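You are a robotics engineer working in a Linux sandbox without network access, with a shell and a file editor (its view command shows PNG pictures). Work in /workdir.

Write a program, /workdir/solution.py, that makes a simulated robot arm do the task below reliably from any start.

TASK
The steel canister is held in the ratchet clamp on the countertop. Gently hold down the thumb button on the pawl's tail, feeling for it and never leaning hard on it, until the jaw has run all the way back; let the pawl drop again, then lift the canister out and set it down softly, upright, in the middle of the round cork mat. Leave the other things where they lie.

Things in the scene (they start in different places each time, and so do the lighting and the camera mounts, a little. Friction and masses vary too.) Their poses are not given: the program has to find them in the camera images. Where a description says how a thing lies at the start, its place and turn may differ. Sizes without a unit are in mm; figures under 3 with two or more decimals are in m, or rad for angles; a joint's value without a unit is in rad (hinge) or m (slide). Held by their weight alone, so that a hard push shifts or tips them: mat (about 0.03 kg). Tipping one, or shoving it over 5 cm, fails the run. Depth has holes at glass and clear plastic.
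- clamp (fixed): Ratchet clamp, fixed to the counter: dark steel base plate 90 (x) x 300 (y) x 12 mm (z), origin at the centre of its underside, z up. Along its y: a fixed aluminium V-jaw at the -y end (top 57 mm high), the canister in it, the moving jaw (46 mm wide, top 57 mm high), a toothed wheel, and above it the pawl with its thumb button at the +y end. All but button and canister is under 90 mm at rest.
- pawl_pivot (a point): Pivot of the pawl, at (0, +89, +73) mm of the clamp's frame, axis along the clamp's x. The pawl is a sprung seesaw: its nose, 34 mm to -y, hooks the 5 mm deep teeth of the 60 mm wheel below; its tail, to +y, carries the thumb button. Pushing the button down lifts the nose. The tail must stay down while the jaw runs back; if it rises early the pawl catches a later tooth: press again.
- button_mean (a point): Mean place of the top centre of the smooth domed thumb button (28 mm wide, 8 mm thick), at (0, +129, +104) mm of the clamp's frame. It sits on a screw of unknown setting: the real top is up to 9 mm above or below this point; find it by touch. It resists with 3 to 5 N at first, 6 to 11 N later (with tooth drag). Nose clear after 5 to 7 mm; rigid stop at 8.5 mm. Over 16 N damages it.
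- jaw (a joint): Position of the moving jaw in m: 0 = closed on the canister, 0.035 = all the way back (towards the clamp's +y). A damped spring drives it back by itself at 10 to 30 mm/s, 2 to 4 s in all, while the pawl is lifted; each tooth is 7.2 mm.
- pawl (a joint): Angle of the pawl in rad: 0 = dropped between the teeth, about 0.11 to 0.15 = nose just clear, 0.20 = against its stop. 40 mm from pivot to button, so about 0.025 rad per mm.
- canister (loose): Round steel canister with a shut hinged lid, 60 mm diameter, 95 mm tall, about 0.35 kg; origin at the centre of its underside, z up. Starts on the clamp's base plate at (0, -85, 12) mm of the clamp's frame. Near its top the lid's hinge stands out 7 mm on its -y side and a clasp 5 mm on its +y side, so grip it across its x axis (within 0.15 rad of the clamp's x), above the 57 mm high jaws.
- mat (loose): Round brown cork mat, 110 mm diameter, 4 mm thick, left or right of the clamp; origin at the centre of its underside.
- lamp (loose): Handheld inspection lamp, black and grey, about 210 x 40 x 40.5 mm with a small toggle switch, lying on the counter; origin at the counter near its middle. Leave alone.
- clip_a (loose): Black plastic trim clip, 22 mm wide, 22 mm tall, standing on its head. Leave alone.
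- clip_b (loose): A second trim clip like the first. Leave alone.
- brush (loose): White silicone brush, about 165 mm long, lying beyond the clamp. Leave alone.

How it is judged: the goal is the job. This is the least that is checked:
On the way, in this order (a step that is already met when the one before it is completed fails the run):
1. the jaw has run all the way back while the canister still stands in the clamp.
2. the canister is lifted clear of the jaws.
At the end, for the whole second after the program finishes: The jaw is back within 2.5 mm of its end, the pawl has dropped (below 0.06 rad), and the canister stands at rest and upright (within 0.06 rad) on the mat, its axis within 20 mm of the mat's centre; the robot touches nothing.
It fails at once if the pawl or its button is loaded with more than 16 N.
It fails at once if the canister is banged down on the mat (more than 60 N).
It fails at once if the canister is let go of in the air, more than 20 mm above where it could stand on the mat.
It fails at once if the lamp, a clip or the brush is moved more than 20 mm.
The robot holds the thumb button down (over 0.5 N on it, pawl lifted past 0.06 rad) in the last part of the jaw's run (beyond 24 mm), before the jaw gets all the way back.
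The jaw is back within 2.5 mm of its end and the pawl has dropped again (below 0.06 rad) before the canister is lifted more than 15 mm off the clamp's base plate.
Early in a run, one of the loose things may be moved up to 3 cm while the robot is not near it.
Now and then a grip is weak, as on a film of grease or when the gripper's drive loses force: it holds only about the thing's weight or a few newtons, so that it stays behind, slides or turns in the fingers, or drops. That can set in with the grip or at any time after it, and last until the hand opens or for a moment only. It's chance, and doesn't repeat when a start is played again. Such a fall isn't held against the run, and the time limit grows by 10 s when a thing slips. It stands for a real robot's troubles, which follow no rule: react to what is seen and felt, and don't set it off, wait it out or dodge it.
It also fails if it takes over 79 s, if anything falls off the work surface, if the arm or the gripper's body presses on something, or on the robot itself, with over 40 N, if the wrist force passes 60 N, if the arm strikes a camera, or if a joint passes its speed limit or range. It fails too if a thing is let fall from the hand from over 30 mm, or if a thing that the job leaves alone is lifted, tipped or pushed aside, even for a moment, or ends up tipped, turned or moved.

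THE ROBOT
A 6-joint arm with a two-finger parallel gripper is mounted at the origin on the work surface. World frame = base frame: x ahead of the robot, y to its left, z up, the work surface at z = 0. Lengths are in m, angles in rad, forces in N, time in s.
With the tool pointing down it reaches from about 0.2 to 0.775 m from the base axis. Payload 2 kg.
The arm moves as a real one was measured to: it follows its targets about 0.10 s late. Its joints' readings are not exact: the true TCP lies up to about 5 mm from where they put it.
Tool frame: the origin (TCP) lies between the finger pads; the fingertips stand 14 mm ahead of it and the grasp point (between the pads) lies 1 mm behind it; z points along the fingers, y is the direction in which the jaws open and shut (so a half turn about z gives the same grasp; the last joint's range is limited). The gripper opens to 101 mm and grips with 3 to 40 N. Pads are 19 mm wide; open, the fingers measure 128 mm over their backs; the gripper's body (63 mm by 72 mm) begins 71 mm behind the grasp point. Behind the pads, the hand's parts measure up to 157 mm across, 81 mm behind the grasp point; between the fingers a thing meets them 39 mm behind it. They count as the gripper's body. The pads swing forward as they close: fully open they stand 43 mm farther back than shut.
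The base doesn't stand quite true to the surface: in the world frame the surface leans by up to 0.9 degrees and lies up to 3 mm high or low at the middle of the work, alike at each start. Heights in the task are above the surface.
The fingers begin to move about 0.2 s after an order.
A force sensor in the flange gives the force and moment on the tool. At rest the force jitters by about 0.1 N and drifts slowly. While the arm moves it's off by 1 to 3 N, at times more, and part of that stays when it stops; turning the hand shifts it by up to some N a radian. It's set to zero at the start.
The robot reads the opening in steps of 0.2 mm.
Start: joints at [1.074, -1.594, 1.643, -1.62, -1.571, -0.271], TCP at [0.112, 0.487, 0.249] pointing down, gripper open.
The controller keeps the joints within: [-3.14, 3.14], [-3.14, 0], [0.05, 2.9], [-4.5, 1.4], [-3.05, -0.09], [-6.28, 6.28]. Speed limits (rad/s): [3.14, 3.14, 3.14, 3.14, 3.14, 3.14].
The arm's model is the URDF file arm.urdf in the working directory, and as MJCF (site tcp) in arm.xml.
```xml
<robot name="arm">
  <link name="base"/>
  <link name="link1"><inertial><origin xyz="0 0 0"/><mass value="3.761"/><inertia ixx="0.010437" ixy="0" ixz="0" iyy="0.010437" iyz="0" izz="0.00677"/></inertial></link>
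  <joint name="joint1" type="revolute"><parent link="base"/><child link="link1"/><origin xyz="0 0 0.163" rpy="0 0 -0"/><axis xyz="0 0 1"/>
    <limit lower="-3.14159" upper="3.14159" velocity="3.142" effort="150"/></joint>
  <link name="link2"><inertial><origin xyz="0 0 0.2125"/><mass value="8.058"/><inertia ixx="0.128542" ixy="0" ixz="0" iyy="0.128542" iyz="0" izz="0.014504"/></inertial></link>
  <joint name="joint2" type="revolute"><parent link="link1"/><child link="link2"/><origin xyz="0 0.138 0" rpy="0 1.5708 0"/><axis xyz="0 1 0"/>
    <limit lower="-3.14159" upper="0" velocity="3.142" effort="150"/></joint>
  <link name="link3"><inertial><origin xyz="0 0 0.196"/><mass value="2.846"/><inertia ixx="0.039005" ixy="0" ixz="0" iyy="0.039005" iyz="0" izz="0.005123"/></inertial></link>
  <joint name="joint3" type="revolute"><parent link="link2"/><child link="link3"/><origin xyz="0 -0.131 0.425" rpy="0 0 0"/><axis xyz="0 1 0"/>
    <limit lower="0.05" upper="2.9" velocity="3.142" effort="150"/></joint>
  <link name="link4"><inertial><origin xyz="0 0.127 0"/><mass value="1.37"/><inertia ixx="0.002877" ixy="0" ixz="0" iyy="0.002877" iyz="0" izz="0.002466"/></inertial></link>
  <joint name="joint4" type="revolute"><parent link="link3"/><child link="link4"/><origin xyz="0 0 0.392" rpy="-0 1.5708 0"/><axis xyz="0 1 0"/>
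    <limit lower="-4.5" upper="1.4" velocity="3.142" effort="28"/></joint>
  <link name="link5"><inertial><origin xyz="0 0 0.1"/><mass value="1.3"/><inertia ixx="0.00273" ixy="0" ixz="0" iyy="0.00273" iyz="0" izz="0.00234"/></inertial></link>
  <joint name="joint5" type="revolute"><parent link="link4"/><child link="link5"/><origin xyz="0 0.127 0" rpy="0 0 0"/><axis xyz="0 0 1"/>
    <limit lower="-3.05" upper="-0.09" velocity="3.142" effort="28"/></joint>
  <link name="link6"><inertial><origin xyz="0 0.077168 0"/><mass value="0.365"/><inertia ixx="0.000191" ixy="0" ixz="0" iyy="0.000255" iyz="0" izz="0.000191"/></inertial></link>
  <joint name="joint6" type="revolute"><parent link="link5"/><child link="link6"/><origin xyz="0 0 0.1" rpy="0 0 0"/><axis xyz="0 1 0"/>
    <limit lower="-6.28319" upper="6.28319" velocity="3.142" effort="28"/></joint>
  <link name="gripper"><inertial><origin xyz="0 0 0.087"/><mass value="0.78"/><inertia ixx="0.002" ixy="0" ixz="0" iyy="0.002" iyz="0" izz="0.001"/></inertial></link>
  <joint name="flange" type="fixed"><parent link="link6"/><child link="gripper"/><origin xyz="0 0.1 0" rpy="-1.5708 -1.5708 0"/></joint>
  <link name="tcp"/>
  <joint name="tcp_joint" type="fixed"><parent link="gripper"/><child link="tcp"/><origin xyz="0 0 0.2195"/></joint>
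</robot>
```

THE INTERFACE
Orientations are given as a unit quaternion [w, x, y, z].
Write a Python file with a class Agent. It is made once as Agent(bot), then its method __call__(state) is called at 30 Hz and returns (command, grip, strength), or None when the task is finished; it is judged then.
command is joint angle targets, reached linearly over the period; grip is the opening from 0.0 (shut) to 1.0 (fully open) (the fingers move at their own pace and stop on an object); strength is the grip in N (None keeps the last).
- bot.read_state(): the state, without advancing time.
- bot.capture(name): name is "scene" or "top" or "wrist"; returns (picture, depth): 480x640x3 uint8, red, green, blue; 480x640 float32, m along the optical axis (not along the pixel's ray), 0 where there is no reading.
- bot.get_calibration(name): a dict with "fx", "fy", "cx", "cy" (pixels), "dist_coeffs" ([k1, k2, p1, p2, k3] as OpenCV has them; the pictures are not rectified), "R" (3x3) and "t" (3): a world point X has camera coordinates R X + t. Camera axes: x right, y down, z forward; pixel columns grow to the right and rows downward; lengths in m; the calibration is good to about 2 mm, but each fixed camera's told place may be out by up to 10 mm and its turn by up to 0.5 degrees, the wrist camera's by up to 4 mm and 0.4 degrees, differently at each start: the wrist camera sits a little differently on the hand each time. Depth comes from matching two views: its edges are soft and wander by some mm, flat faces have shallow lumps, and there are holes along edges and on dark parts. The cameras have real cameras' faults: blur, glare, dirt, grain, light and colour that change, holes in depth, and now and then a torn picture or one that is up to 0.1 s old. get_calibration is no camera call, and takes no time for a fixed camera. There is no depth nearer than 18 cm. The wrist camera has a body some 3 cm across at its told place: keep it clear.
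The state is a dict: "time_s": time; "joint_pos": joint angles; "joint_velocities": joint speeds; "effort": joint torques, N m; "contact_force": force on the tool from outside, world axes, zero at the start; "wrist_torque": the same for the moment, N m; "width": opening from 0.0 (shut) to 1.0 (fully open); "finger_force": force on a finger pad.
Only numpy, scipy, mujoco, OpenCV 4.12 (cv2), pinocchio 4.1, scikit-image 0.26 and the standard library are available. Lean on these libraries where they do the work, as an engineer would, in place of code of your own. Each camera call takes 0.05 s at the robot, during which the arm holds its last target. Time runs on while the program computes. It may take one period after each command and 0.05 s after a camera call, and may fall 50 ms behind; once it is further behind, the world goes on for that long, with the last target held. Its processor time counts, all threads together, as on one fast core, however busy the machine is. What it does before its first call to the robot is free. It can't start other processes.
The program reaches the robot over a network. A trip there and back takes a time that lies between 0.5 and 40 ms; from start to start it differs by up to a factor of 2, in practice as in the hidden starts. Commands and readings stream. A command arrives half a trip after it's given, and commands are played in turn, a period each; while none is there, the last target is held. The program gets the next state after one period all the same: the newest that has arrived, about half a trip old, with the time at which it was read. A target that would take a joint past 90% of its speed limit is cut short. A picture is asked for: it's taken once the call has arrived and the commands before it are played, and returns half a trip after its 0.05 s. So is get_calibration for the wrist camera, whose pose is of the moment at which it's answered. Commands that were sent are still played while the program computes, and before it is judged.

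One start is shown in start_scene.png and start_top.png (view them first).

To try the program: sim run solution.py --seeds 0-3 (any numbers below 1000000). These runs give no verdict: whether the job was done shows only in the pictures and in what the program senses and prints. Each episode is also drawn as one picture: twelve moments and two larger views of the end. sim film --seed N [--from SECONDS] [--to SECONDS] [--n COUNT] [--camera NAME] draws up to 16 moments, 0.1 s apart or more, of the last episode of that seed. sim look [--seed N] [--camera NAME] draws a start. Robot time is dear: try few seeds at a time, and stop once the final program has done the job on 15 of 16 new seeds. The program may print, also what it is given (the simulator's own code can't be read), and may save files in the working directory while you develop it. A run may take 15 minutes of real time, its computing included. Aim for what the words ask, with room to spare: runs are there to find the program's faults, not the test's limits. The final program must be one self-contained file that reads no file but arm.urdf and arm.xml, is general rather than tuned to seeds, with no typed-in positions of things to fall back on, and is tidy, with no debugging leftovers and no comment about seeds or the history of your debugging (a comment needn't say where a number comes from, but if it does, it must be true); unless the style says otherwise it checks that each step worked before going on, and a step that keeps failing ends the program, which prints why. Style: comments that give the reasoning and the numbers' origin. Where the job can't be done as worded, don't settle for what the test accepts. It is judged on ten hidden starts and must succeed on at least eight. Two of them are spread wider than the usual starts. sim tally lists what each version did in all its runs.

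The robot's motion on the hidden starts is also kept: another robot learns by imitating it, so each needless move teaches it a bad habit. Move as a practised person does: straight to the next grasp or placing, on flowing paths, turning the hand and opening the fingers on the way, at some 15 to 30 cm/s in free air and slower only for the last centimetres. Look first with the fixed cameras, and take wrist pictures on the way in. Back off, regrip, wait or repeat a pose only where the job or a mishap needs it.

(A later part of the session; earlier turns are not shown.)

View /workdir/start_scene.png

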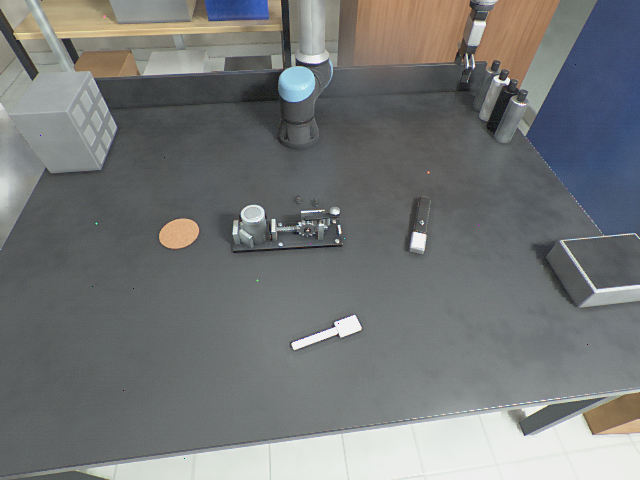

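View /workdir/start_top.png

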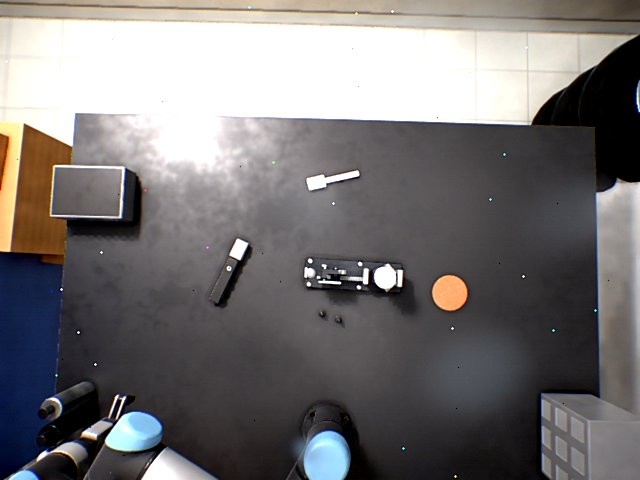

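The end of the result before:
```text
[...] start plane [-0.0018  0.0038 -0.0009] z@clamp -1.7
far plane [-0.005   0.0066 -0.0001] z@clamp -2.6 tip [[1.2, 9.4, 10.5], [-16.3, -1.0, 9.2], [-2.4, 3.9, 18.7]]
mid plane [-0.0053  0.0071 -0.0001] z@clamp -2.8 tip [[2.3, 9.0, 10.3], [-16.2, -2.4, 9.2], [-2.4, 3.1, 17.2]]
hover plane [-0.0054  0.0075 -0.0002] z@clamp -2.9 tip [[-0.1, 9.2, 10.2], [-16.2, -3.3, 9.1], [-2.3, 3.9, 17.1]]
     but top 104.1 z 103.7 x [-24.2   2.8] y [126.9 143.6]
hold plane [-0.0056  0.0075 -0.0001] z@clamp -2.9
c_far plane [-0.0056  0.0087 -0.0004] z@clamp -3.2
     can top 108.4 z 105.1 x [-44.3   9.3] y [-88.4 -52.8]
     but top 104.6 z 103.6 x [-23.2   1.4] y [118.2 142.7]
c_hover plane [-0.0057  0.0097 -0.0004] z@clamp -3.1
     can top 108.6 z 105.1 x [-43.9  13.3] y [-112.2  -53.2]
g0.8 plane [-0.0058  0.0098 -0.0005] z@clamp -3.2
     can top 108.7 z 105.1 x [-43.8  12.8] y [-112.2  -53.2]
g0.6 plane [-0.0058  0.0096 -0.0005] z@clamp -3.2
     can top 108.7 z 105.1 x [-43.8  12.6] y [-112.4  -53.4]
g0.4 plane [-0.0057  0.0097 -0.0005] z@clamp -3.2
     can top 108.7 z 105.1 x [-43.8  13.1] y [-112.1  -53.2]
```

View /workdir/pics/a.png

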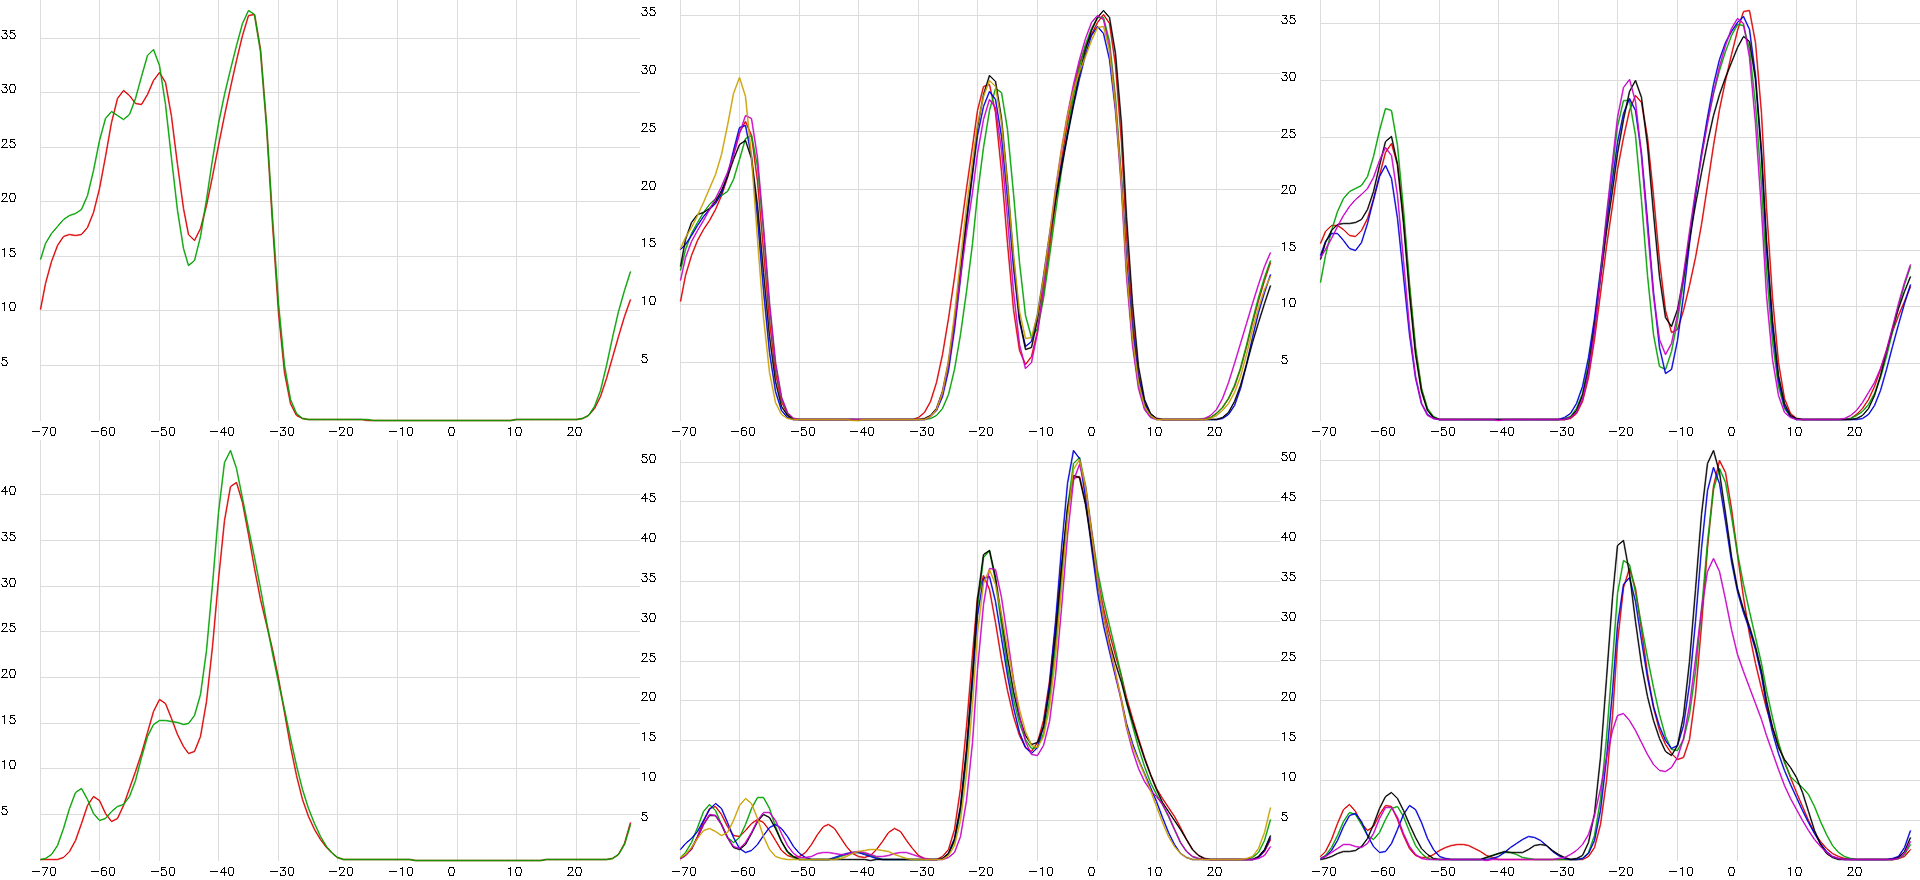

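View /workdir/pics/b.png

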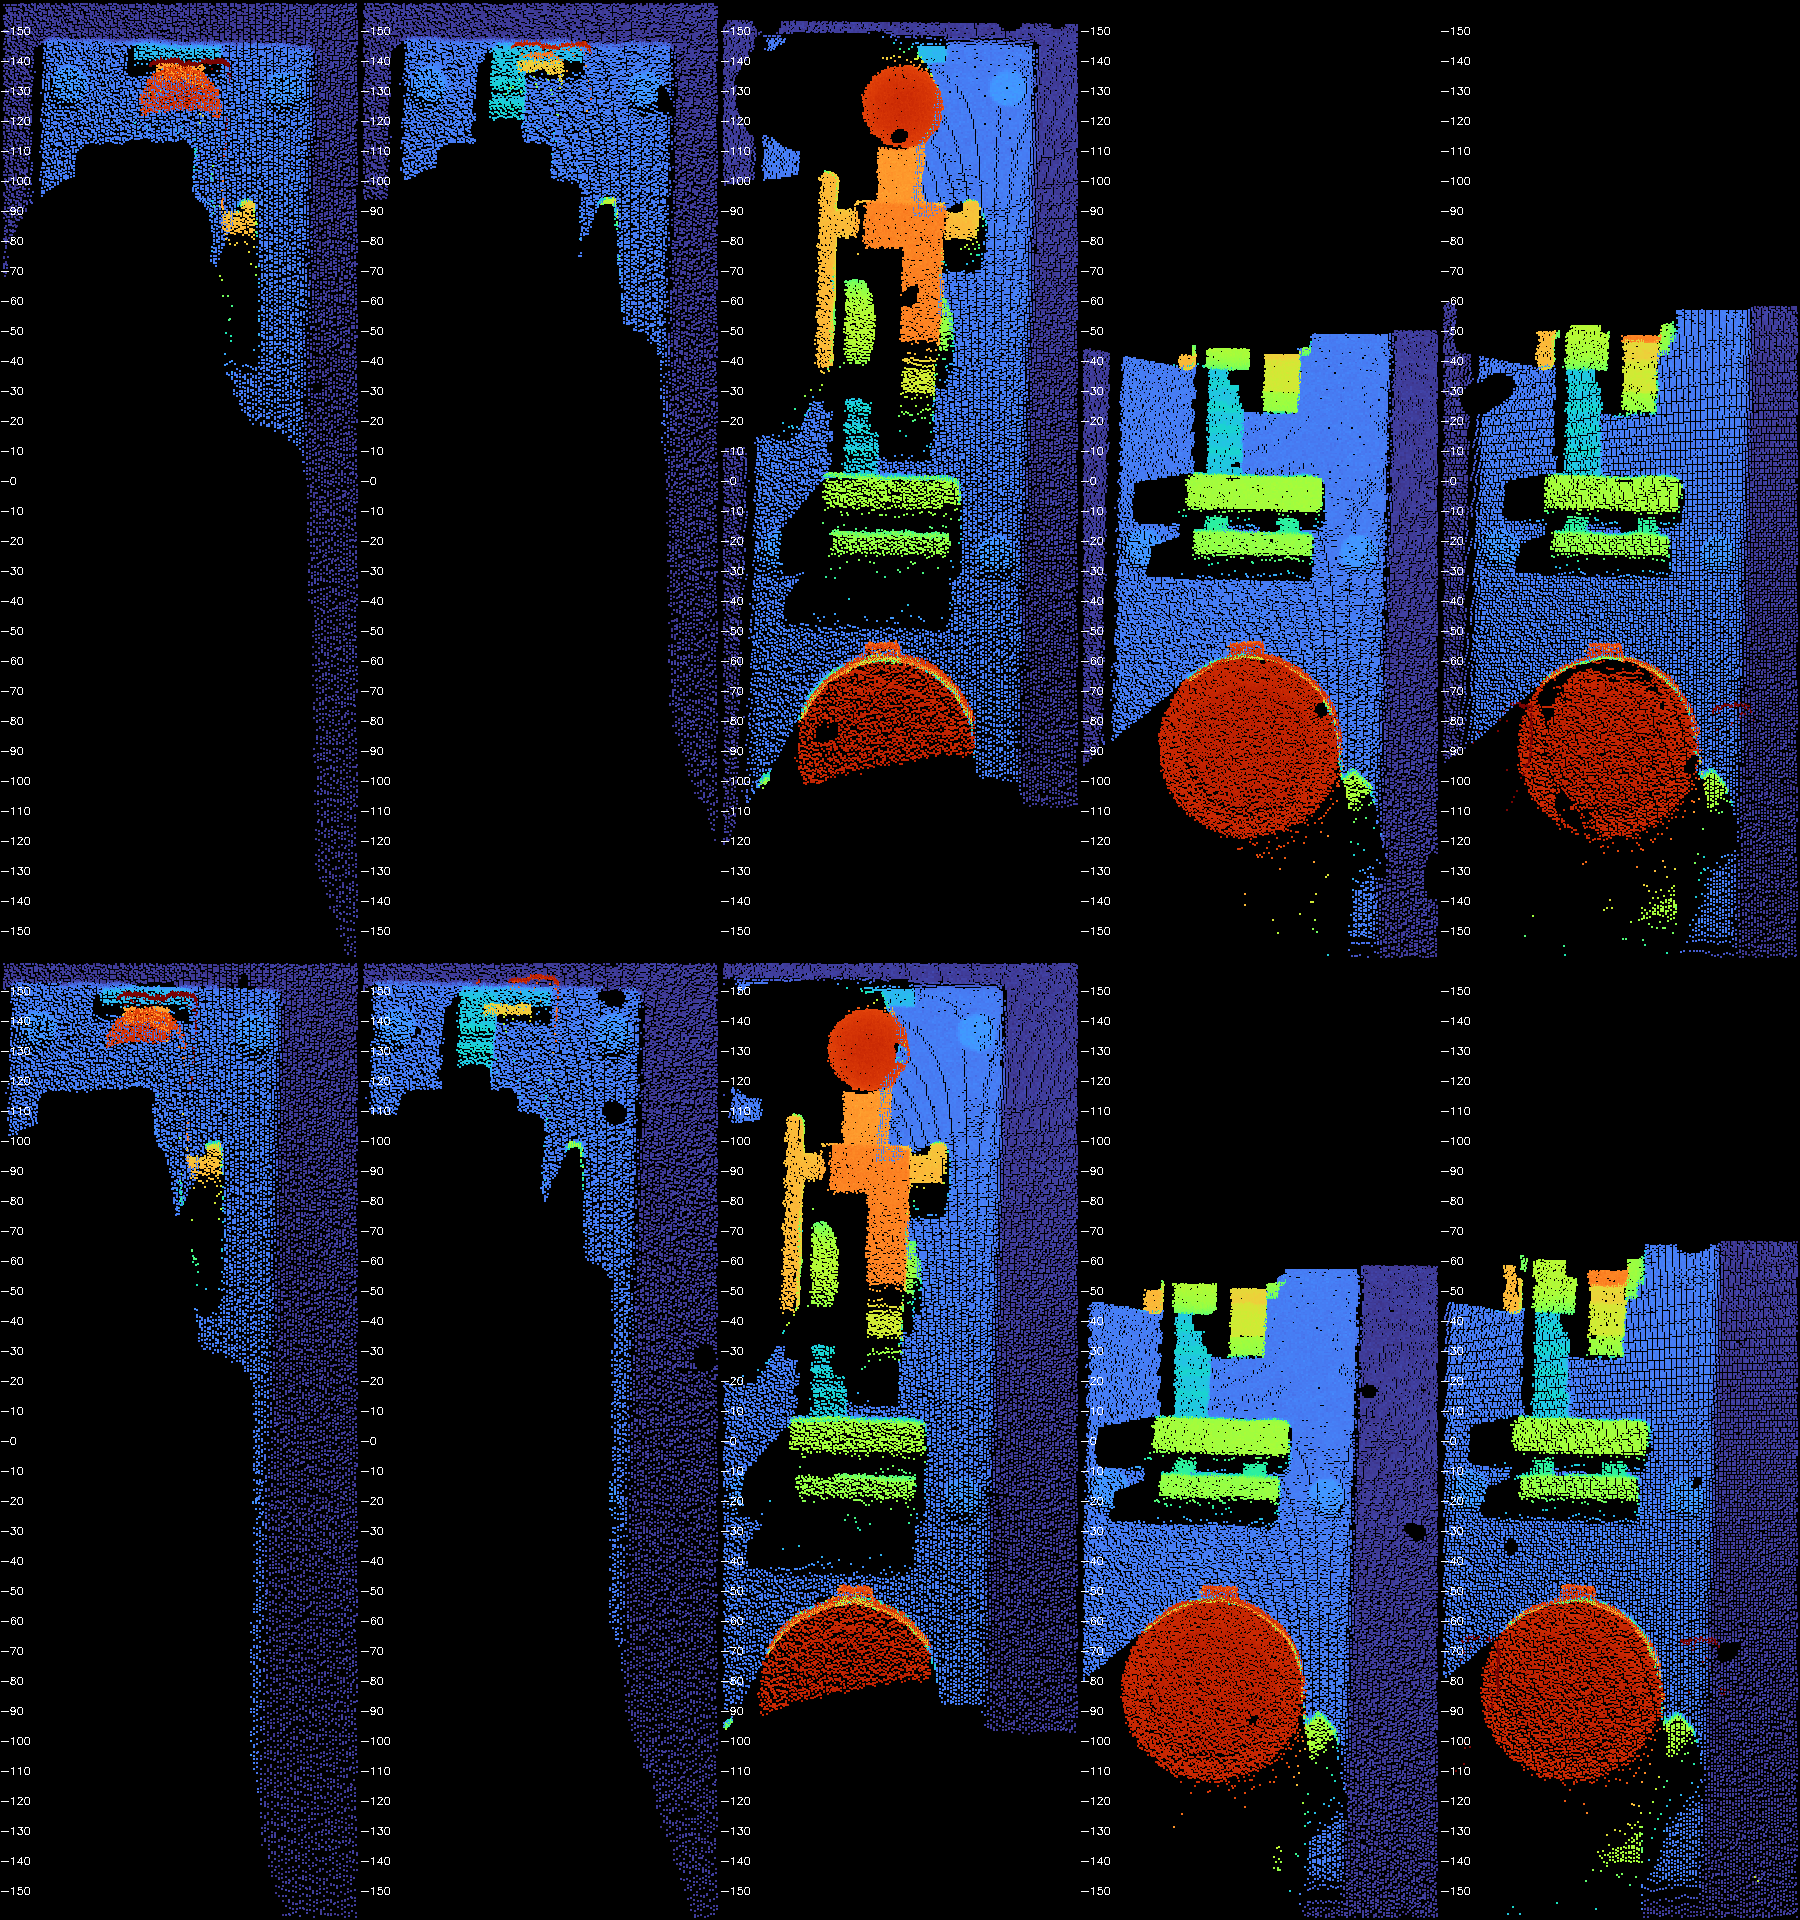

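```bash
cd /workdir; cat > solution.py <<'E'
"""Free a canister from a ratchet clamp and stand it on a cork mat.

The fixed cameras say roughly where things are; one wrist picture just short of
each touch (button, canister, mat) says exactly; the last millimetres are felt.
The hand keeps one attitude throughout: fingers down, jaws across the clamp's x,
wrist camera on the clamp's +y side, which is close to how the arm starts.

Units are m, rad, N and s. "Height" is above the counter, "z" is in the base
frame. Numbers marked (task) are from the task's description, and those marked
(measured) were read from the cameras or the force sensor in trial runs.
"""
from collections import deque, namedtuple

import cv2
import mujoco
import numpy as np
from scipy.ndimage import gaussian_filter1d, map_coordinates, uniform_filter1d
from scipy.spatial.transform import Rotation

DT = 1 / 30
UP = np.array([0.0, 0.0, 1.0])

# The things (task).
CAN_RADIUS, CAN_HEIGHT = 0.030, 0.095
MAT_RADIUS, MAT_HEIGHT = 0.055, 0.004
BUTTON_RADIUS, BUTTON_HEIGHT = 0.014, 0.104
CAN_TO_BUTTON = 0.214           # clamp y from -85 to +129 mm
PIVOT_HEIGHT, PAWL_ARM = 0.073, 0.040
JAW_HEIGHT, JAW_TRAVEL = 0.057, 0.035
JAW_SLOWEST, JAW_LONGEST = 0.010, 4.0   # least speed and longest time of its run
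# Details of the clamp, along its y from the canister's axis (measured).
JAW_BACK_FACE = 0.055           # with the jaw closed
PAWL_TOP_SPOT = (0.008, 0.145)  # x, y of a flat spot on the pawl above its nose
PAWL_TOP_HEIGHT = 0.085         # height of that spot with the pawl dropped

# The hand.
FULL_OPENING, TIP_AHEAD, PAD_HALF_WIDTH = 0.101, 0.014, 0.0095   # (task)
SHUT_TIPS_WIDTH = 0.0255        # over both fingertips (measured)
OPEN = 0.9                      # leaves 15 mm on each side of the canister
GRIP_FORCE = 40.0               # the most there is: smooth steel, and it can't be crushed
# TCP below the lid. The palm, 40 mm behind the TCP, then clears the lid by 10 mm,
# and the fingertips stay more than 5 mm above the jaws even if fully forward.
GRIP_DEPTH = 0.030

# Motion.
CRUISE, ACCEL, TURN_RATE = 0.28, 0.8, 1.2
FEEL_SPEED = 0.010              # with 0.15 s of lag, 1.5 mm of overrun
TOUCH_FORCE = 2.2               # the force wanders under 1 N at that speed (measured)
BUMP_FORCE = 20.0               # half of what the arm may press with
# The nose is clear by 7 mm and the stop is at 8.5 mm (task): hold between them.
PRESS_DEPTH, PRESS_SPEED = 0.0075, 0.005
PRESS_FORCE_MAX = 13.0          # between the 11 N it may take and the 16 N that harm it
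TRIES = 3

# Where the fixed cameras search: the arm's reach in front of its base.
WORK_CENTRE, WORK_HALF = np.array([0.52, 0.0]), np.array([0.32, 0.55])

Disc = namedtuple("Disc", "top height score")   # top: its centre in the base frame
Clamp = namedtuple("Clamp", "can button")       # xy of the two, which fix its pose


class Failure(Exception):
    """A step can't be done; the message says why."""


def unit(v):
    return v / np.linalg.norm(v)


def flat(v):
    """The level part of a 2- or 3-vector, as a 3-vector."""
    return np.array([v[0], v[1], 0.0])


def hand_down(along):
    """Tool attitude with the fingers down and the wrist camera towards `along`."""
    x = unit(flat(along))
    return np.column_stack([x, np.cross(-UP, x), -UP])


# ------------------------------------------------------------------ kinematics

class Arm:
    def __init__(self):
        self.model = mujoco.MjModel.from_xml_path("arm.xml")
        self.data = mujoco.MjData(self.model)
        self.site = self.model.site("tcp").id

    def fk(self, q):
        self.data.qpos[:] = q
        mujoco.mj_kinematics(self.model, self.data)
        return (self.data.site_xpos[self.site].copy(),
                self.data.site_xmat[self.site].reshape(3, 3).copy())

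    def ik(self, pos, rot, q):
        """Newton steps from the last target, which keep the arm on its branch."""
        q, jac = np.array(q), np.zeros((6, 6))
        low, high = self.model.jnt_range.T
        for _ in range(20):
            p, r = self.fk(q)
            error = np.r_[pos - p, Rotation.from_matrix(rot @ r.T).as_rotvec()]
            if np.abs(error).max() < 1e-6 and np.all((low < q) & (q < high)):
                return q
            mujoco.mj_comPos(self.model, self.data)
            mujoco.mj_jacSite(self.model, self.data, jac[:3], jac[3:], self.site)
            q += jac.T @ np.linalg.solve(jac @ jac.T + 1e-6 * np.eye(6), error)
        raise Failure(f"the point {np.round(pos, 3)} is out of reach")


def plan_path(corners, speed, blend, slow_start, slow_end):
    """Points, one per period, along a polyline with rounded corners, rest to rest.

    Also returns the share of the way done at each. slow_start and slow_end are
    (length, speed) of stretches to be taken slowly.
    """
    points = [corners[0]]
    t = np.linspace(0, 1, 40)[:, None]
    for before, corner, after in zip(corners, corners[1:], corners[2:]):
        enter, leave = (corner + d * min(0.5, blend / max(np.linalg.norm(d), 1e-9))
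                        for d in (before - corner, after - corner))
        points.extend((1 - t) ** 2 * enter + 2 * t * (1 - t) * corner + t ** 2 * leave)
    points = np.array(points + [corners[-1]])
    along = np.r_[0, np.cumsum(np.linalg.norm(np.diff(points, axis=0), axis=1) + 1e-9)]

    def at(s):
        return np.column_stack([np.interp(s, along, axis) for axis in points.T])

    length = along[-1]
    s = np.linspace(0, length, max(20, int(length / 0.0005)))
    bend = np.linalg.norm(at(s + 0.004) - 2 * at(s) + at(s - 0.004), axis=1) / 0.004 ** 2
    bend[(s < 0.004) | (s > length - 0.004)] = 0
    limit = np.minimum(speed, np.sqrt(1.5 * ACCEL / (bend + 1e-6)))
    for near, (stretch, slow) in ((s, slow_start), (length - s, slow_end)):
        limit[near < stretch] = slow
    limit[[0, -1]] = 0
    # Fastest profile under those limits whose speed changes by no more than ACCEL.
    gain = 2 * ACCEL * s
    v = np.sqrt(np.maximum(0, np.minimum(
        np.minimum.accumulate(limit ** 2 - gain) + gain,
        np.minimum.accumulate((limit ** 2 + gain)[::-1])[::-1] - gain)))
    times = np.r_[0, np.cumsum(2 * np.diff(s) / (v[1:] + v[:-1]))]
    # A light smoothing in time takes the steps out of the acceleration.
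    timed = np.interp(np.arange(-DT, times[-1] + 2 * DT, DT), times, s)
    timed = gaussian_filter1d(timed, 1.3, mode="nearest")
    timed[-1] = length
    return at(timed), timed / length


# ---------------------------------------------------------------------- vision

class Lens:
    """A camera's intrinsics, with each pixel's ray worked out once."""

    def __init__(self, cal):
        self.matrix = np.array([[cal["fx"], 0, cal["cx"]], [0, cal["fy"], cal["cy"]], [0, 0, 1]])
        self.dist = np.asarray(cal["dist_coeffs"], float)
        pixels = np.mgrid[:480, :640][::-1].reshape(2, -1).T.astype(np.float32)
        rays = cv2.undistortPoints(pixels[:, None], self.matrix, self.dist).reshape(480, 640, 2)
        self.rays = np.dstack([rays, np.ones((480, 640), np.float32)])


class View:
    """One picture, with each pixel's height above the counter as that picture shows it.

    Fitting the counter anew in each picture takes out its lean and most of the
    camera's error in height and tilt.
    """

    def __init__(self, picture, depth, lens, rot, pos):
        """rot and pos are the camera's axes and place in the base frame."""
        self.picture, self.lens, self.rot, self.pos = picture, lens, rot, pos
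        in_camera = lens.rays * np.where(depth > 0, depth, np.nan)[..., None].astype(np.float32)
        self.points = cv2.transform(in_camera, np.column_stack([rot, pos]))
        self.plane = self._fit_counter()
        a, b, c = self.plane
        self.height = cv2.transform(self.points, np.array([[-a, -b, 1, -c]]))

    def _fit_counter(self):
        p = self.points[::8, ::8].reshape(-1, 3)
        p = p[np.all(np.abs(p[:, :2] - WORK_CENTRE) < WORK_HALF, axis=1) & (np.abs(p[:, 2]) < 0.04)]
        if len(p) < 100:
            return np.full(3, np.nan)   # a ruined picture: nothing will be found in it
        terms = np.column_stack([p[:, :2], np.ones(len(p))])
        miss = np.abs(p[:, 2] - np.median(p[:, 2]))
        for _ in range(8):   # the best 60% are bare counter
            keep = miss <= np.percentile(miss, 60)
            plane = np.linalg.lstsq(terms[keep], p[keep, 2], rcond=None)[0]
            miss = np.abs(p[:, 2] - terms @ plane)
        return plane

    def point(self, xy, height):
        return np.array([xy[0], xy[1], self.plane @ [xy[0], xy[1], 1] + height])

    def plan(self, image, centre, half, step, height, axes=np.eye(2), smooth=False):
        """`image` laid out on a level grid at `height`: true to scale for things that high.

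        Returns it with the grid's xy. Columns run along axes[0], rows along axes[1].
        """
        count = np.round(np.broadcast_to(half, 2) / step).astype(int)
        corner = np.asarray(centre[:2]) - step * count @ axes
        origin = self.point(corner, height)
        edges = [self.point(corner + step * axis, height) - origin for axis in axes]
        to_camera = self.rot.T @ np.column_stack(edges + [origin - self.pos])
        size = tuple(int(n) for n in 2 * count + 1)
        maps = cv2.initUndistortRectifyMap(self.lens.matrix, self.lens.dist, np.linalg.inv(to_camera),
                                           np.eye(3), size, cv2.CV_32FC1)
        laid = cv2.remap(image, *maps, cv2.INTER_LINEAR if smooth else cv2.INTER_NEAREST,
                         borderValue=(np.nan,) * 4)
        return laid, corner + step * np.dstack(np.meshgrid(*map(np.arange, size))) @ axes

    def disc_scores(self, centre, half, step, radius, low, height):
        """How well a round top, seen at `height` and higher than `low`, fits at each place.

        1 is a whole disc standing free. Holes in the depth and things well above
        the top (the fingers) count neither way, so part of a disc is enough.
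        """
        h, xy = self.plan(self.height, centre, np.add(half, 1.5 * radius), step, height)
        solid = ((h > low) & (h < 0.122)).astype(np.float32)
        free = (h <= low).astype(np.float32)
        r = radii(1.5 * radius, step)[0]
        kernel = np.clip((radius - r) / 0.003, -1, 1) * (r < 1.5 * radius)
        inside = np.maximum(kernel, 0)
        score = correlate(solid, kernel) - correlate(free, inside)
        return score / inside.sum(), xy

    def find_top(self, centre, half, step, radius, within=lambda xy: True):
        """The round top, 90 to 120 mm high, that fits best near `centre`."""
        score, xy = self.disc_scores(centre, half, step, radius, 0.086, 0.097)
        spot, _ = peak(np.where(within(xy), score, -1), xy)
        h, xy = self.plan(self.height, spot, 0.6 * radius, 0.001, 0.1)
        h = h[(h > 0.086) & (h < 0.122)]
        if h.size < 20:
            return Disc(None, None, 0.0)
        height = np.percentile(h, 75)
        # Again, now at its true height: seen aslant, a wrong height shifts it sideways.
        spot, score = peak(*self.disc_scores(spot, 0.010, 0.001, radius, height - 0.007, height - 0.003))
        return Disc(self.point(spot, height), height, score)

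    def find_clamp(self):
        can = self.find_top(WORK_CENTRE, WORK_HALF, 0.003, CAN_RADIUS)
        if can.score < 0.5:
            return None
        button = self.find_top(
            can.top, CAN_TO_BUTTON, 0.003, BUTTON_RADIUS,
            lambda xy: np.abs(np.linalg.norm(xy - can.top[:2], axis=2) - CAN_TO_BUTTON) < 0.006)
        return Clamp(can.top[:2], button.top[:2]) if button.score > 0.3 else None

    def find_mat(self, centre, half, step):
        """The mat, by its rim: the share of a 110 mm circle across which the picture steps.

        Its colour runs from brown to washed-out white, and glare can make the
        counter as bright, so steps in brightness and in redness both count, and
        only their direction matters, not their size.
        """
        rgb, xy = self.plan(cv2.medianBlur(self.picture, 3).astype(np.float32), centre,
                            np.add(half, MAT_RADIUS), step, MAT_HEIGHT, smooth=True)
        r, dx, dy = radii(MAT_RADIUS + 0.008, step)
        rim = np.exp(-0.5 * ((r - MAT_RADIUS) / 0.002) ** 2)
        rim /= rim.sum() * np.maximum(r, step)
        score = 0
        for channel in (rgb[..., 0], rgb[..., 0] - rgb[..., 2]):
            channel = cv2.GaussianBlur(channel, (0, 0), 0.002 / step)
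            gx, gy = (np.nan_to_num(cv2.Sobel(channel, -1, *d, scale=0.001 / (8 * step)))
                      for d in ((1, 0), (0, 1)))
            size = np.hypot(gx, gy) + 0.7   # grey levels per mm; weaker slopes are grain
            score = score - (correlate(gx / size, rim * dx) + correlate(gy / size, rim * dy)) / 2
        spot, score = peak(score, xy)
        return Disc(self.point(spot, MAT_HEIGHT), MAT_HEIGHT, score)

    def jaw_position(self, clamp):
        """How far back the jaw stands, from its back face; None if that can't be seen."""
        step, middle, half = 0.0005, JAW_BACK_FACE + JAW_TRAVEL / 2, 0.042
        axes = clamp_axes(clamp)
        h, _ = self.plan(self.height, clamp.can + middle * axes[1], (0.018, half), step,
                         JAW_HEIGHT - 0.004, axes)
        solid = (np.abs(h - JAW_HEIGHT) < 0.010).mean(axis=1)
        free = (h <= JAW_HEIGHT - 0.010).mean(axis=1)
        y = middle - half + step * np.arange(len(h))
        # The face is where the 12 mm thick block ends and free space begins.
        level = uniform_filter1d(solid - free, int(0.012 / step))
        faces = np.arange(-0.005, JAW_TRAVEL + 0.006, step / 2) + JAW_BACK_FACE
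        fall = np.interp(faces - 0.006, y, level) - np.interp(faces + 0.006, y, level)
        return faces[fall.argmax()] - JAW_BACK_FACE if fall.max() > 0.9 else None

    def pawl_lift(self, clamp):
        """How far the pawl's nose end stands above its rest; None if it can't be seen."""
        axes = clamp_axes(clamp)
        h, _ = self.plan(self.height, clamp.can + PAWL_TOP_SPOT @ axes, (0.004, 0.008), 0.001,
                         PAWL_TOP_HEIGHT, axes)
        h = h[np.abs(h - PAWL_TOP_HEIGHT) < 0.012]
        return np.median(h) - PAWL_TOP_HEIGHT if h.size > 40 else None


def clamp_axes(clamp):
    y = unit(clamp.button - clamp.can)
    return np.array([[y[1], -y[0]], y])


def radii(reach, step):
    """Distance and offsets from the middle of a square kernel."""
    n = int(reach / step) + 1
    dy, dx = np.mgrid[-n:n + 1, -n:n + 1] * step
    return np.hypot(dx, dy), dx, dy


def correlate(image, kernel):
    return cv2.filter2D(image, -1, kernel.astype(np.float32), borderType=cv2.BORDER_CONSTANT)


def peak(score, xy):
    """Place and value of the best score, refined between the grid's cells."""
    row, col = np.unravel_index(score.argmax(), score.shape)
    near = np.s_[max(row - 2, 0):row + 3, max(col - 2, 0):col + 3]
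    best = float(score[row, col])
    weight = np.maximum(score[near] - best + 0.08 * abs(best) + 1e-6, 0)
    return np.tensordot(weight, xy[near], 2) / weight.sum(), best


# --------------------------------------------------------------------- the job

class Agent:
    """The job is one generator; each `yield` is one control period."""

    def __init__(self, bot):
        self.bot, self.arm = bot, Arm()
        self.grip = 1.0
        self.forces = deque(maxlen=12)
        self.job = self.run()

    def __call__(self, state):
        self.state = state
        self.forces.append(np.array(state["contact_force"]))
        try:
            next(self.job)
        except StopIteration:
            return None
        except Failure as why:
            print(f"stopped: {why}")
            return None
        return self.q, self.grip, GRIP_FORCE

    def run(self):
        self.set_up()
        self.survey()
        for _ in range(TRIES):
            yield from self.free_jaw()
            can = yield from self.check_clamp()
            if can:
                break
        else:
            raise Failure("the jaw does not stay back with the pawl dropped")
        for _ in range(TRIES + 1):
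            placed = ((yield from self.pick(can)) and (yield from self.carry())
                      and (yield from self.set_down()))
            can = yield from self.let_go(placed)
            if self.is_on_mat(can):
                return
        raise Failure("the canister would not stay in the hand or on the mat")

    # ----- senses

    def set_up(self):
        self.q = np.array(self.state["joint_pos"])
        self.pos, self.rot = self.arm.fk(self.q)   # the commanded pose, from here on
        self.velocity = np.zeros(3)
        self.lenses, self.mounts = {}, {}
        for name in ("top", "scene", "wrist"):
            cal = self.bot.get_calibration(name)
            rot = np.array(cal["R"]).T
            self.lenses[name], self.mounts[name] = Lens(cal), (rot, -rot @ cal["t"])
        rot, pos = self.mounts["wrist"]   # kept in the tool's frame
        self.mounts["wrist"] = self.rot.T @ rot, self.rot.T @ (pos - self.pos)

    def look(self, name):
        picture, depth = self.bot.capture(name)
        rot, pos = self.mounts[name]
        if name == "wrist":
            self.eye_pose = p, r = self.arm.fk(self.bot.read_state()["joint_pos"])
            rot, pos = r @ rot, p + r @ pos
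        return View(picture, depth, self.lenses[name], rot, pos)

    def near_hand(self, view, low, high):
        """The wrist picture's points within a box of the tool's frame, in that frame."""
        p, r = self.eye_pose
        points = cv2.transform(view.points, np.column_stack([r.T, -r.T @ p]))
        return points[cv2.inRange(points, low, high) > 0]

    @property
    def tcp(self):
        return self.arm.fk(self.state["joint_pos"])[0]

    @property
    def opening(self):
        return self.state["width"] * FULL_OPENING

    def settled_force(self):
        """The force of 0.1 to 0.4 s ago: the sensor's zero shifts with every move."""
        return np.median(list(self.forces)[:-3], axis=0)

    def survey(self):
        """Find the clamp and the mat with the fixed cameras."""
        self.seen, self.jaw_zero = {}, None
        for _ in range(TRIES):
            for name in ("top", "scene"):
                if name not in self.seen:
                    view = self.look(name)
                    clamp = view.find_clamp()
                    if clamp:
                        self.seen[name] = clamp
                        if name == "scene":
                            self.jaw_zero = view.jaw_position(clamp)
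        if not self.seen:
            raise Failure("neither fixed camera shows the clamp")
        self.clamp = Clamp(*np.mean(list(self.seen.values()), axis=0))
        self.mat = None

    def locate_mat(self):
        """Find the mat with the fixed cameras, as late as can be, since it may get moved.

        Each camera's error is nearly the same all over the counter, and is known
        from where it and the wrist camera saw the canister.
        """
        for _ in range(TRIES):
            found = []
            for name, clamp in self.seen.items():
                mat = self.look(name).find_mat(WORK_CENTRE, WORK_HALF, 0.003)
                if mat.score > 0.3:
                    found.append((mat.score, mat.top[:2] + self.clamp.can - clamp.can))
            if found:
                best = max(found, key=lambda f: f[0])[1]
                xy = np.mean([p for _, p in found if np.linalg.norm(p - best) < 0.02], axis=0)
                self.mat = self.counter.point(xy, MAT_HEIGHT)
                return
        raise Failure("neither fixed camera shows the mat")

    def trim_wrist_camera(self, view):
        """Correct the wrist camera's place by where it shows the shut fingertips.

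        Returns the shift, in the base frame, that this gives to what `view` shows.
        """
        tips = self.near_hand(view, (0.002, -0.022, -0.004), (0.017, 0.022, 0.008))
        shift = np.zeros(3)
        if len(tips) > 150:
            shift[0] = PAD_HALF_WIDTH - np.median(tips[:, 0])
            left, right = np.percentile(tips[:, 1], [2, 98])
            if abs(right - left - SHUT_TIPS_WIDTH) < 0.003:
                shift[1] = -(left + right) / 2
        rot, pos = self.mounts["wrist"]
        self.mounts["wrist"] = rot, pos + shift
        return self.eye_pose[1] @ shift

    def held_canister(self, view):
        """Middle of the held canister's underside, and its axis, in the tool's frame.

        The lid is too near for depth, but the lower wall shows: a line through it
        tells whether the canister has slid or turned about the pads' axis.
        """
        wall = self.near_hand(view, (0.005, -0.008, 0.010), (0.065, 0.008, 0.105))
        p, r = self.eye_pose
        world = wall @ r.T + p
        wall = wall[world[:, 2] - world[:, :2] @ view.plane[:2] - view.plane[2] > MAT_HEIGHT + 0.003]
        if len(wall) < 150:
            return None
        vx, vz, x, z = cv2.fitLine(wall[:, [0, 2]].copy(), cv2.DIST_HUBER, 0.001, 1e-4, 1e-3).ravel()
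        axis = np.sign(vz) * np.array([vx, 0, vz])
        outward = np.array([axis[2], 0, -axis[0]])
        offsets = wall - [x, 0, z]
        down = np.percentile((offsets @ axis)[np.abs(offsets @ outward) < 0.002], 99)
        return np.array([x, 0, z]) + down * axis - CAN_RADIUS * outward, axis

    # ----- motion

    def step(self, pos, rot=None):
        self.velocity = (pos - self.pos) / DT
        self.pos, self.rot = pos, self.rot if rot is None else rot
        self.q = self.arm.ik(self.pos, self.rot, self.q)
        yield

    def wait(self, seconds):
        for _ in range(round(seconds / DT)):
            yield from self.step(self.pos)

    def brake(self):
        velocity = self.velocity
        for share in np.linspace(1, 0, 7)[1:]:
            yield from self.step(self.pos + share * velocity * DT)

    def move(self, corners, rot=None, speed=CRUISE, blend=0.04,
             slow_start=(0, 0), slow_end=(0, 0), until=lambda: False):
        """Go by way of `corners`, turning on the way. True if `until` ended it early."""
        corners = [self.pos] + list(corners)
        start = self.rot
        turn = Rotation.from_matrix((start if rot is None else rot) @ start.T).as_rotvec()
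        length = np.linalg.norm(np.diff(corners, axis=0), axis=1).sum()
        speed = min(speed, max(length, 0.002) * TURN_RATE / (np.linalg.norm(turn) + 1e-9))
        zero = self.forces[-1]
        for pos, share in zip(*plan_path(corners, speed, blend, slow_start, slow_end)):
            yield from self.step(pos, Rotation.from_rotvec(share * turn).as_matrix() @ start)
            if until():
                return True
            if np.linalg.norm(self.forces[-1] - zero) > BUMP_FORCE:
                yield from self.step(self.tcp)   # take the load off before stopping
                raise Failure(f"the hand met something at {np.round(self.tcp, 3)}")
        return False

    def feel_down(self, target, above, below, rot=None, unless=lambda: False):
        """Come down on `target`, creeping from `above` it to `below` it. True on a touch."""
        creep = deque([self.settled_force()[2]] * 3, maxlen=15)

        def touched():
            force = self.forces[-1][2]
            creeping = self.tcp[2] < target[2] + above + 0.001
            # While the arm is still quick the force is off by up to 3 N (task).
            if force - np.median(creep) > TOUCH_FORCE + (0 if creeping else 3):
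                self.force_zero = np.median(creep)
                return True
            if creeping:
                creep.append(force)
            return unless()

        corner = target + UP * (above + 0.4 * max(0, self.pos[2] - target[2] - above))
        return (yield from self.move([corner, target - below * UP], rot, 0.12, blend=0.012,
                                     slow_end=(above + below, FEEL_SPEED), until=touched))

    # ----- the button

    def free_jaw(self):
        """Press the button, and hold it until the jaw has run back."""
        # From 45 mm above it the whole button shows past the shut fingers.
        self.grip = 0.0
        along = flat(clamp_axes(self.clamp)[1])
        hover = flat(self.clamp.button) + UP * (BUTTON_HEIGHT + TIP_AHEAD + 0.045)
        yield from self.move([hover + 0.04 * UP, hover], hand_down(along), blend=0.15)
        for _ in range(TRIES):
            view = self.look("wrist")
            button = view.find_top(self.clamp.button, 0.020, 0.001, BUTTON_RADIUS)
            if button.score > 0.3:
                break
            yield from self.move([self.pos - 0.012 * along])   # the fingers hide it
        else:
            raise Failure("the wrist camera does not show the button")
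        top = button.top + self.trim_wrist_camera(view)
        self.clamp = Clamp(self.clamp.can + top[:2] - self.clamp.button, top[:2])

        # As the dome tips, its highest point wanders towards the pivot: aim 2 mm that way.
        # Its height is good to the wrist camera's 4 mm and a little more.
        if not (yield from self.feel_down(top + TIP_AHEAD * UP - 0.002 * along, 0.006, 0.010)):
            raise Failure("the button was not felt where it was seen")
        self.touch = np.r_[self.pos[:2], self.tcp[2]]
        # The button swings about the pivot below it; going along saves rubbing on it.
        way = along * (button.height - PIVOT_HEIGHT) / PAWL_ARM - UP
        yield from self.press(way, PRESS_DEPTH, PRESS_SPEED)
        yield from self.hold(way)

    def button_load(self):
        return self.forces[-1][2] - self.force_zero

    def press(self, way, depth, speed):
        """Push on to `depth` below the first touch, giving way if the load gets high."""
        for _ in range(round(3 / DT)):
            left = depth - (self.touch[2] - self.pos[2])
            if self.button_load() > PRESS_FORCE_MAX:
                yield from self.step(self.pos - way * 0.001 * DT)
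            elif left > 1e-5:
                yield from self.step(self.pos + way * min(left, speed * DT))
            else:
                return

    def hold(self, way):
        """Keep the button down, and watch the jaw with the scene camera."""
        depth = PRESS_DEPTH
        since = self.state["time_s"]
        release, last, back = since + JAW_LONGEST + 0.3, None, 0
        while self.state["time_s"] < release:
            yield from self.wait(0.1)
            now = self.state["time_s"]
            if self.button_load() > PRESS_FORCE_MAX:
                depth -= 0.0002
                yield from self.step(self.pos - 0.0002 * way)
            jaw = None if self.jaw_zero is None else self.look("scene").jaw_position(self.seen["scene"])
            if jaw is None:
                continue   # unseen, it gets the longest time it can need
            jaw -= self.jaw_zero
            # Two pictures must agree; then allow for the rest of the run and 2 mm of error.
            back = back + 1 if jaw > JAW_TRAVEL - 0.004 else 0
            if back >= 2:
                release = min(release, now + max(0, JAW_TRAVEL + 0.002 - jaw) / JAW_SLOWEST)
            elif last is None or jaw > last + 0.003:
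                last, since = jaw, now
            elif now - since > 0.8 and depth < PRESS_DEPTH + 0.0015:
                depth += 0.0005   # it isn't running: the nose is still in the teeth
                yield from self.press(way, depth, 0.002)
                since = self.state["time_s"]
                release = since + JAW_LONGEST + 0.3

    def check_clamp(self):
        """Let the button up and go to the canister. Returns it if the clamp is open."""
        def open_when_clear():
            if self.tcp[2] > self.touch[2] + 0.005:
                self.grip = OPEN

        # From 20 mm short of the canister, the pawl and the jaw show as well.
        along = flat(clamp_axes(self.clamp)[1])
        hover = flat(self.clamp.can) + 0.020 * along + 0.145 * UP
        yield from self.move([self.touch + 0.002 * UP, flat(self.touch) + 0.155 * UP, hover],
                             slow_start=(0.009, 0.03), until=open_when_clear)
        for _ in range(TRIES):
            view = self.look("wrist")
            can = view.find_top(self.clamp.can, 0.020, 0.001, CAN_RADIUS)
            if can.score > 0.4:
                self.clamp, self.counter = Clamp(can.top[:2], self.clamp.button), view
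                jaw, pawl = view.jaw_position(self.clamp), view.pawl_lift(self.clamp)
                if jaw is not None and pawl is not None:
                    # A caught jaw is most of a 7.2 mm tooth short; a hung nose is 3 mm high.
                    if jaw > JAW_TRAVEL - 0.0025 and pawl < 0.002:
                        return can
                    print(f"jaw at {1e3 * jaw:.1f} mm, pawl up {1e3 * pawl:.1f} mm: pressing again")
                    return None
            yield from self.move([self.pos + 0.008 * (along + UP)])
        raise Failure("the wrist camera does not show the canister, the jaw and the pawl")

    # ----- the canister

    def pick(self, can):
        """Grip the canister from above. True if it is between the pads."""
        grasp = can.top - GRIP_DEPTH * UP
        yield from self.move([can.top + 0.015 * UP, grasp], hand_down(clamp_axes(self.clamp)[1]),
                             0.15, blend=0.02)
        self.grip = 0.0
        yield from self.wait(0.1)
        self.locate_mat()   # while the fingers close
        openings = deque(maxlen=4)
        for _ in range(round(2 / DT)):
            yield from self.wait(DT)
            openings.append(self.opening)
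            if len(openings) == 4 and np.ptp(openings) < 0.0005 and self.state["finger_force"] > 1:
                break
        self.held_opening = self.opening
        return abs(self.opening - 2 * CAN_RADIUS) < 0.006

    def lost_it(self):
        return self.opening < self.held_opening - 0.005

    def carry(self):
        """Lift the canister and bring it to 40 mm above the mat. False if it slips out."""
        axes = clamp_axes(self.clamp)
        x, y = flat(axes[0]), flat(axes[1])
        standing = (CAN_HEIGHT - GRIP_DEPTH) * UP
        hover = self.mat + standing + 0.040 * UP
        start, goal = ((p[:2] - self.clamp.can) @ axes.T for p in (self.pos, self.mat))
        # Straight up until it is above the jaws, easing 3 mm out of the V; the underside
        # then travels 100 mm high, which clears them even if it has slid in the fingers.
        level = self.counter.point(self.pos, 0.100)[2] + standing[2]
        corners = [flat(self.pos) + 0.003 * y + level * UP]
        # The pawl and button stand higher and can't take a knock: pass beside them.
        # They take up 30 mm to each side, from 110 to 230 mm along the clamp.
        for along in sorted((0.110, 0.230), key=lambda a: abs(a - start[1])):
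            if (start[1] - along) * (goal[1] - along) < 0:
                across = np.interp(along, *np.array(sorted([start[::-1], goal[::-1]], key=tuple)).T)
                side = np.sign(start[0] if abs(start[0]) > 0.04 else goal[0]) or 1
                corners.append(flat(self.clamp.can) + along * y + level * UP
                               + side * max(side * across, 0.085) * x)
        corners += [hover + 0.035 * UP, hover]
        if (yield from self.move(corners, speed=0.25, slow_start=(0.006, 0.04), until=self.lost_it)):
            yield from self.brake()
            return False
        return True

    def set_down(self):
        """Lower the canister on the mat's middle until the mat is felt. False if it slips out."""
        for _ in range(TRIES + 1):
            view = self.look("wrist")
            mat, held = view.find_mat(self.mat, 0.035, 0.001), self.held_canister(view)
            if self.lost_it():
                return False
            if held is None:
                yield from self.wait(0.1)
                continue
            self.mat = mat.top if mat.score > 0.15 else view.point(self.mat, MAT_HEIGHT)
            foot, axis = held
            p, r = self.eye_pose
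            if (p + r @ foot - self.mat)[2] < 0.004:
                return True   # it has slid down and stands already
            # Stand it upright again if it has turned in the fingers.
            lean = Rotation.align_vectors([-UP], [self.rot @ axis])[0]
            rot = lean.as_matrix() @ self.rot if lean.magnitude() > 0.05 else self.rot
            target = self.mat - rot @ foot
            touched = yield from self.feel_down(target, 0.004, 0.005, rot, self.lost_it)
            if self.lost_it():
                return False
            if touched:
                yield from self.step(np.r_[self.pos[:2], self.tcp[2]])   # undo the overrun
                if self.tcp[2] < target[2] + 0.005:
                    return True
                yield from self.wait(0.2)
        raise Failure("the canister could not be stood on the mat")

    def let_go(self, placed):
        """Open the hand, rise clear, and find where the canister stands."""
        if not placed:
            print("the canister slipped from the fingers: fetching it again")
        self.grip = OPEN
        for _ in range(round(1.5 / DT)):
            yield from self.wait(DT)
            if self.opening > 2 * CAN_RADIUS + 0.012:
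                break
        # The lid shows whole, and far enough for depth, from 40 mm above it.
        clear = self.counter.point(self.pos, CAN_HEIGHT + (0.045 if placed else 0.060))
        yield from self.move([np.r_[self.pos[:2], max(self.pos[2], clear[2])]], speed=0.2)
        for _ in range(TRIES):
            can = self.look("wrist").find_top(self.pos, 0.12, 0.002, CAN_RADIUS)
            if can.score > 0.6:
                return can
            for name, clamp in self.seen.items():
                can = self.look(name).find_top(WORK_CENTRE, WORK_HALF, 0.003, CAN_RADIUS)
                if can.score > 0.5:
                    over = can.top[:2] + self.clamp.can - clamp.can
                    yield from self.move([np.r_[over, self.pos[2]]])
                    break
            else:
                yield from self.wait(0.3)
        raise Failure("the canister is not seen standing upright anywhere")

    def is_on_mat(self, can):
        # Half the 20 mm allowed, for the cameras' errors.
        return (np.linalg.norm((can.top - self.mat)[:2]) < 0.010
                and abs(can.height - CAN_HEIGHT - MAT_HEIGHT) < 0.006)
E
cat > t2.py <<'E'
import solution as S, pickle, numpy as np, time, glob
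def V(im,d,c): 
    r=c['R'].T; k=c['fx'],c['cx']
    if k not in L: L[k]=S.Lens(c)
    return S.View(im,d,L[k],r,-r@c['t'])
L={}
for i in range(6):
    d=pickle.load(open(f'data/p0_{i}.pkl','rb'))
    for n in ['top','scene']:
      for k in range(2):
        V(*d[n][k],d[n+'_cal'])
        t=time.process_time();v=V(*d[n][k],d[n+'_cal']);t1=time.process_time();c=v.find_clamp();t2=time.process_time();m=v.find_mat(S.WORK_CENTRE,S.WORK_HALF,.003);t3=time.process_time()
        can=v.find_top(c.can,.01,.003,.03);b=v.find_top(c.button,.01,.003,.014)
        print(i,n,c.can.round(4),c.button.round(4),'%.4f'%np.linalg.norm(c.can-c.button),'%.2f %.2f %.4f %.4f'%(can.score,b.score,can.height,b.height),'mat',(m.top[:2]-c.can).round(4),round(m.score,2),'jaw',v.jaw_position(c) and round(v.jaw_position(c),4),np.round([t1-t,t2-t1,t3-t2],3))
for f in sorted(glob.glob('data/p1_*')):
    log,pics=pickle.load(open(f,'rb')); c=V(*pics[1][2:5]).find_clamp()
    print([round(V(*p[2:5]).jaw_position(c) or -1,4) for p in pics if p[0]=='scene'])
    for p in pics:
        if p[0]=='wrist' and p[1] in('hover','c_far'): b=V(*p[2:5]).find_top(c.button,.02,.001,.014);print(p[1],b)
        if p[0]=='wrist' and p[1][0] in 'cg':
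            v=V(*p[2:5]);can=v.find_top(c.can,.02,.001,.03);cc=S.Clamp(can.top[:2],b.top[:2]);print(p[1],can,v.jaw_position(cc),v.pawl_lift(cc))
E
python3 t2.py
```

```text
0 top [ 0.4622 -0.0793] [0.4501 0.1333] 0.2129 0.68 0.32 0.1091 0.1084 mat [-0.0625  0.4405] 0.79 jaw -0.002 [0.004 0.036 0.037]
Traceback (most recent call last):
  File "/workdir/t2.py", line 13, in <module>
    can=v.find_top(c.can,.01,.003,.03);b=v.find_top(c.button,.01,.003,.014)
                   ^^^^^
AttributeError: 'NoneType' object has no attribute 'can'
```

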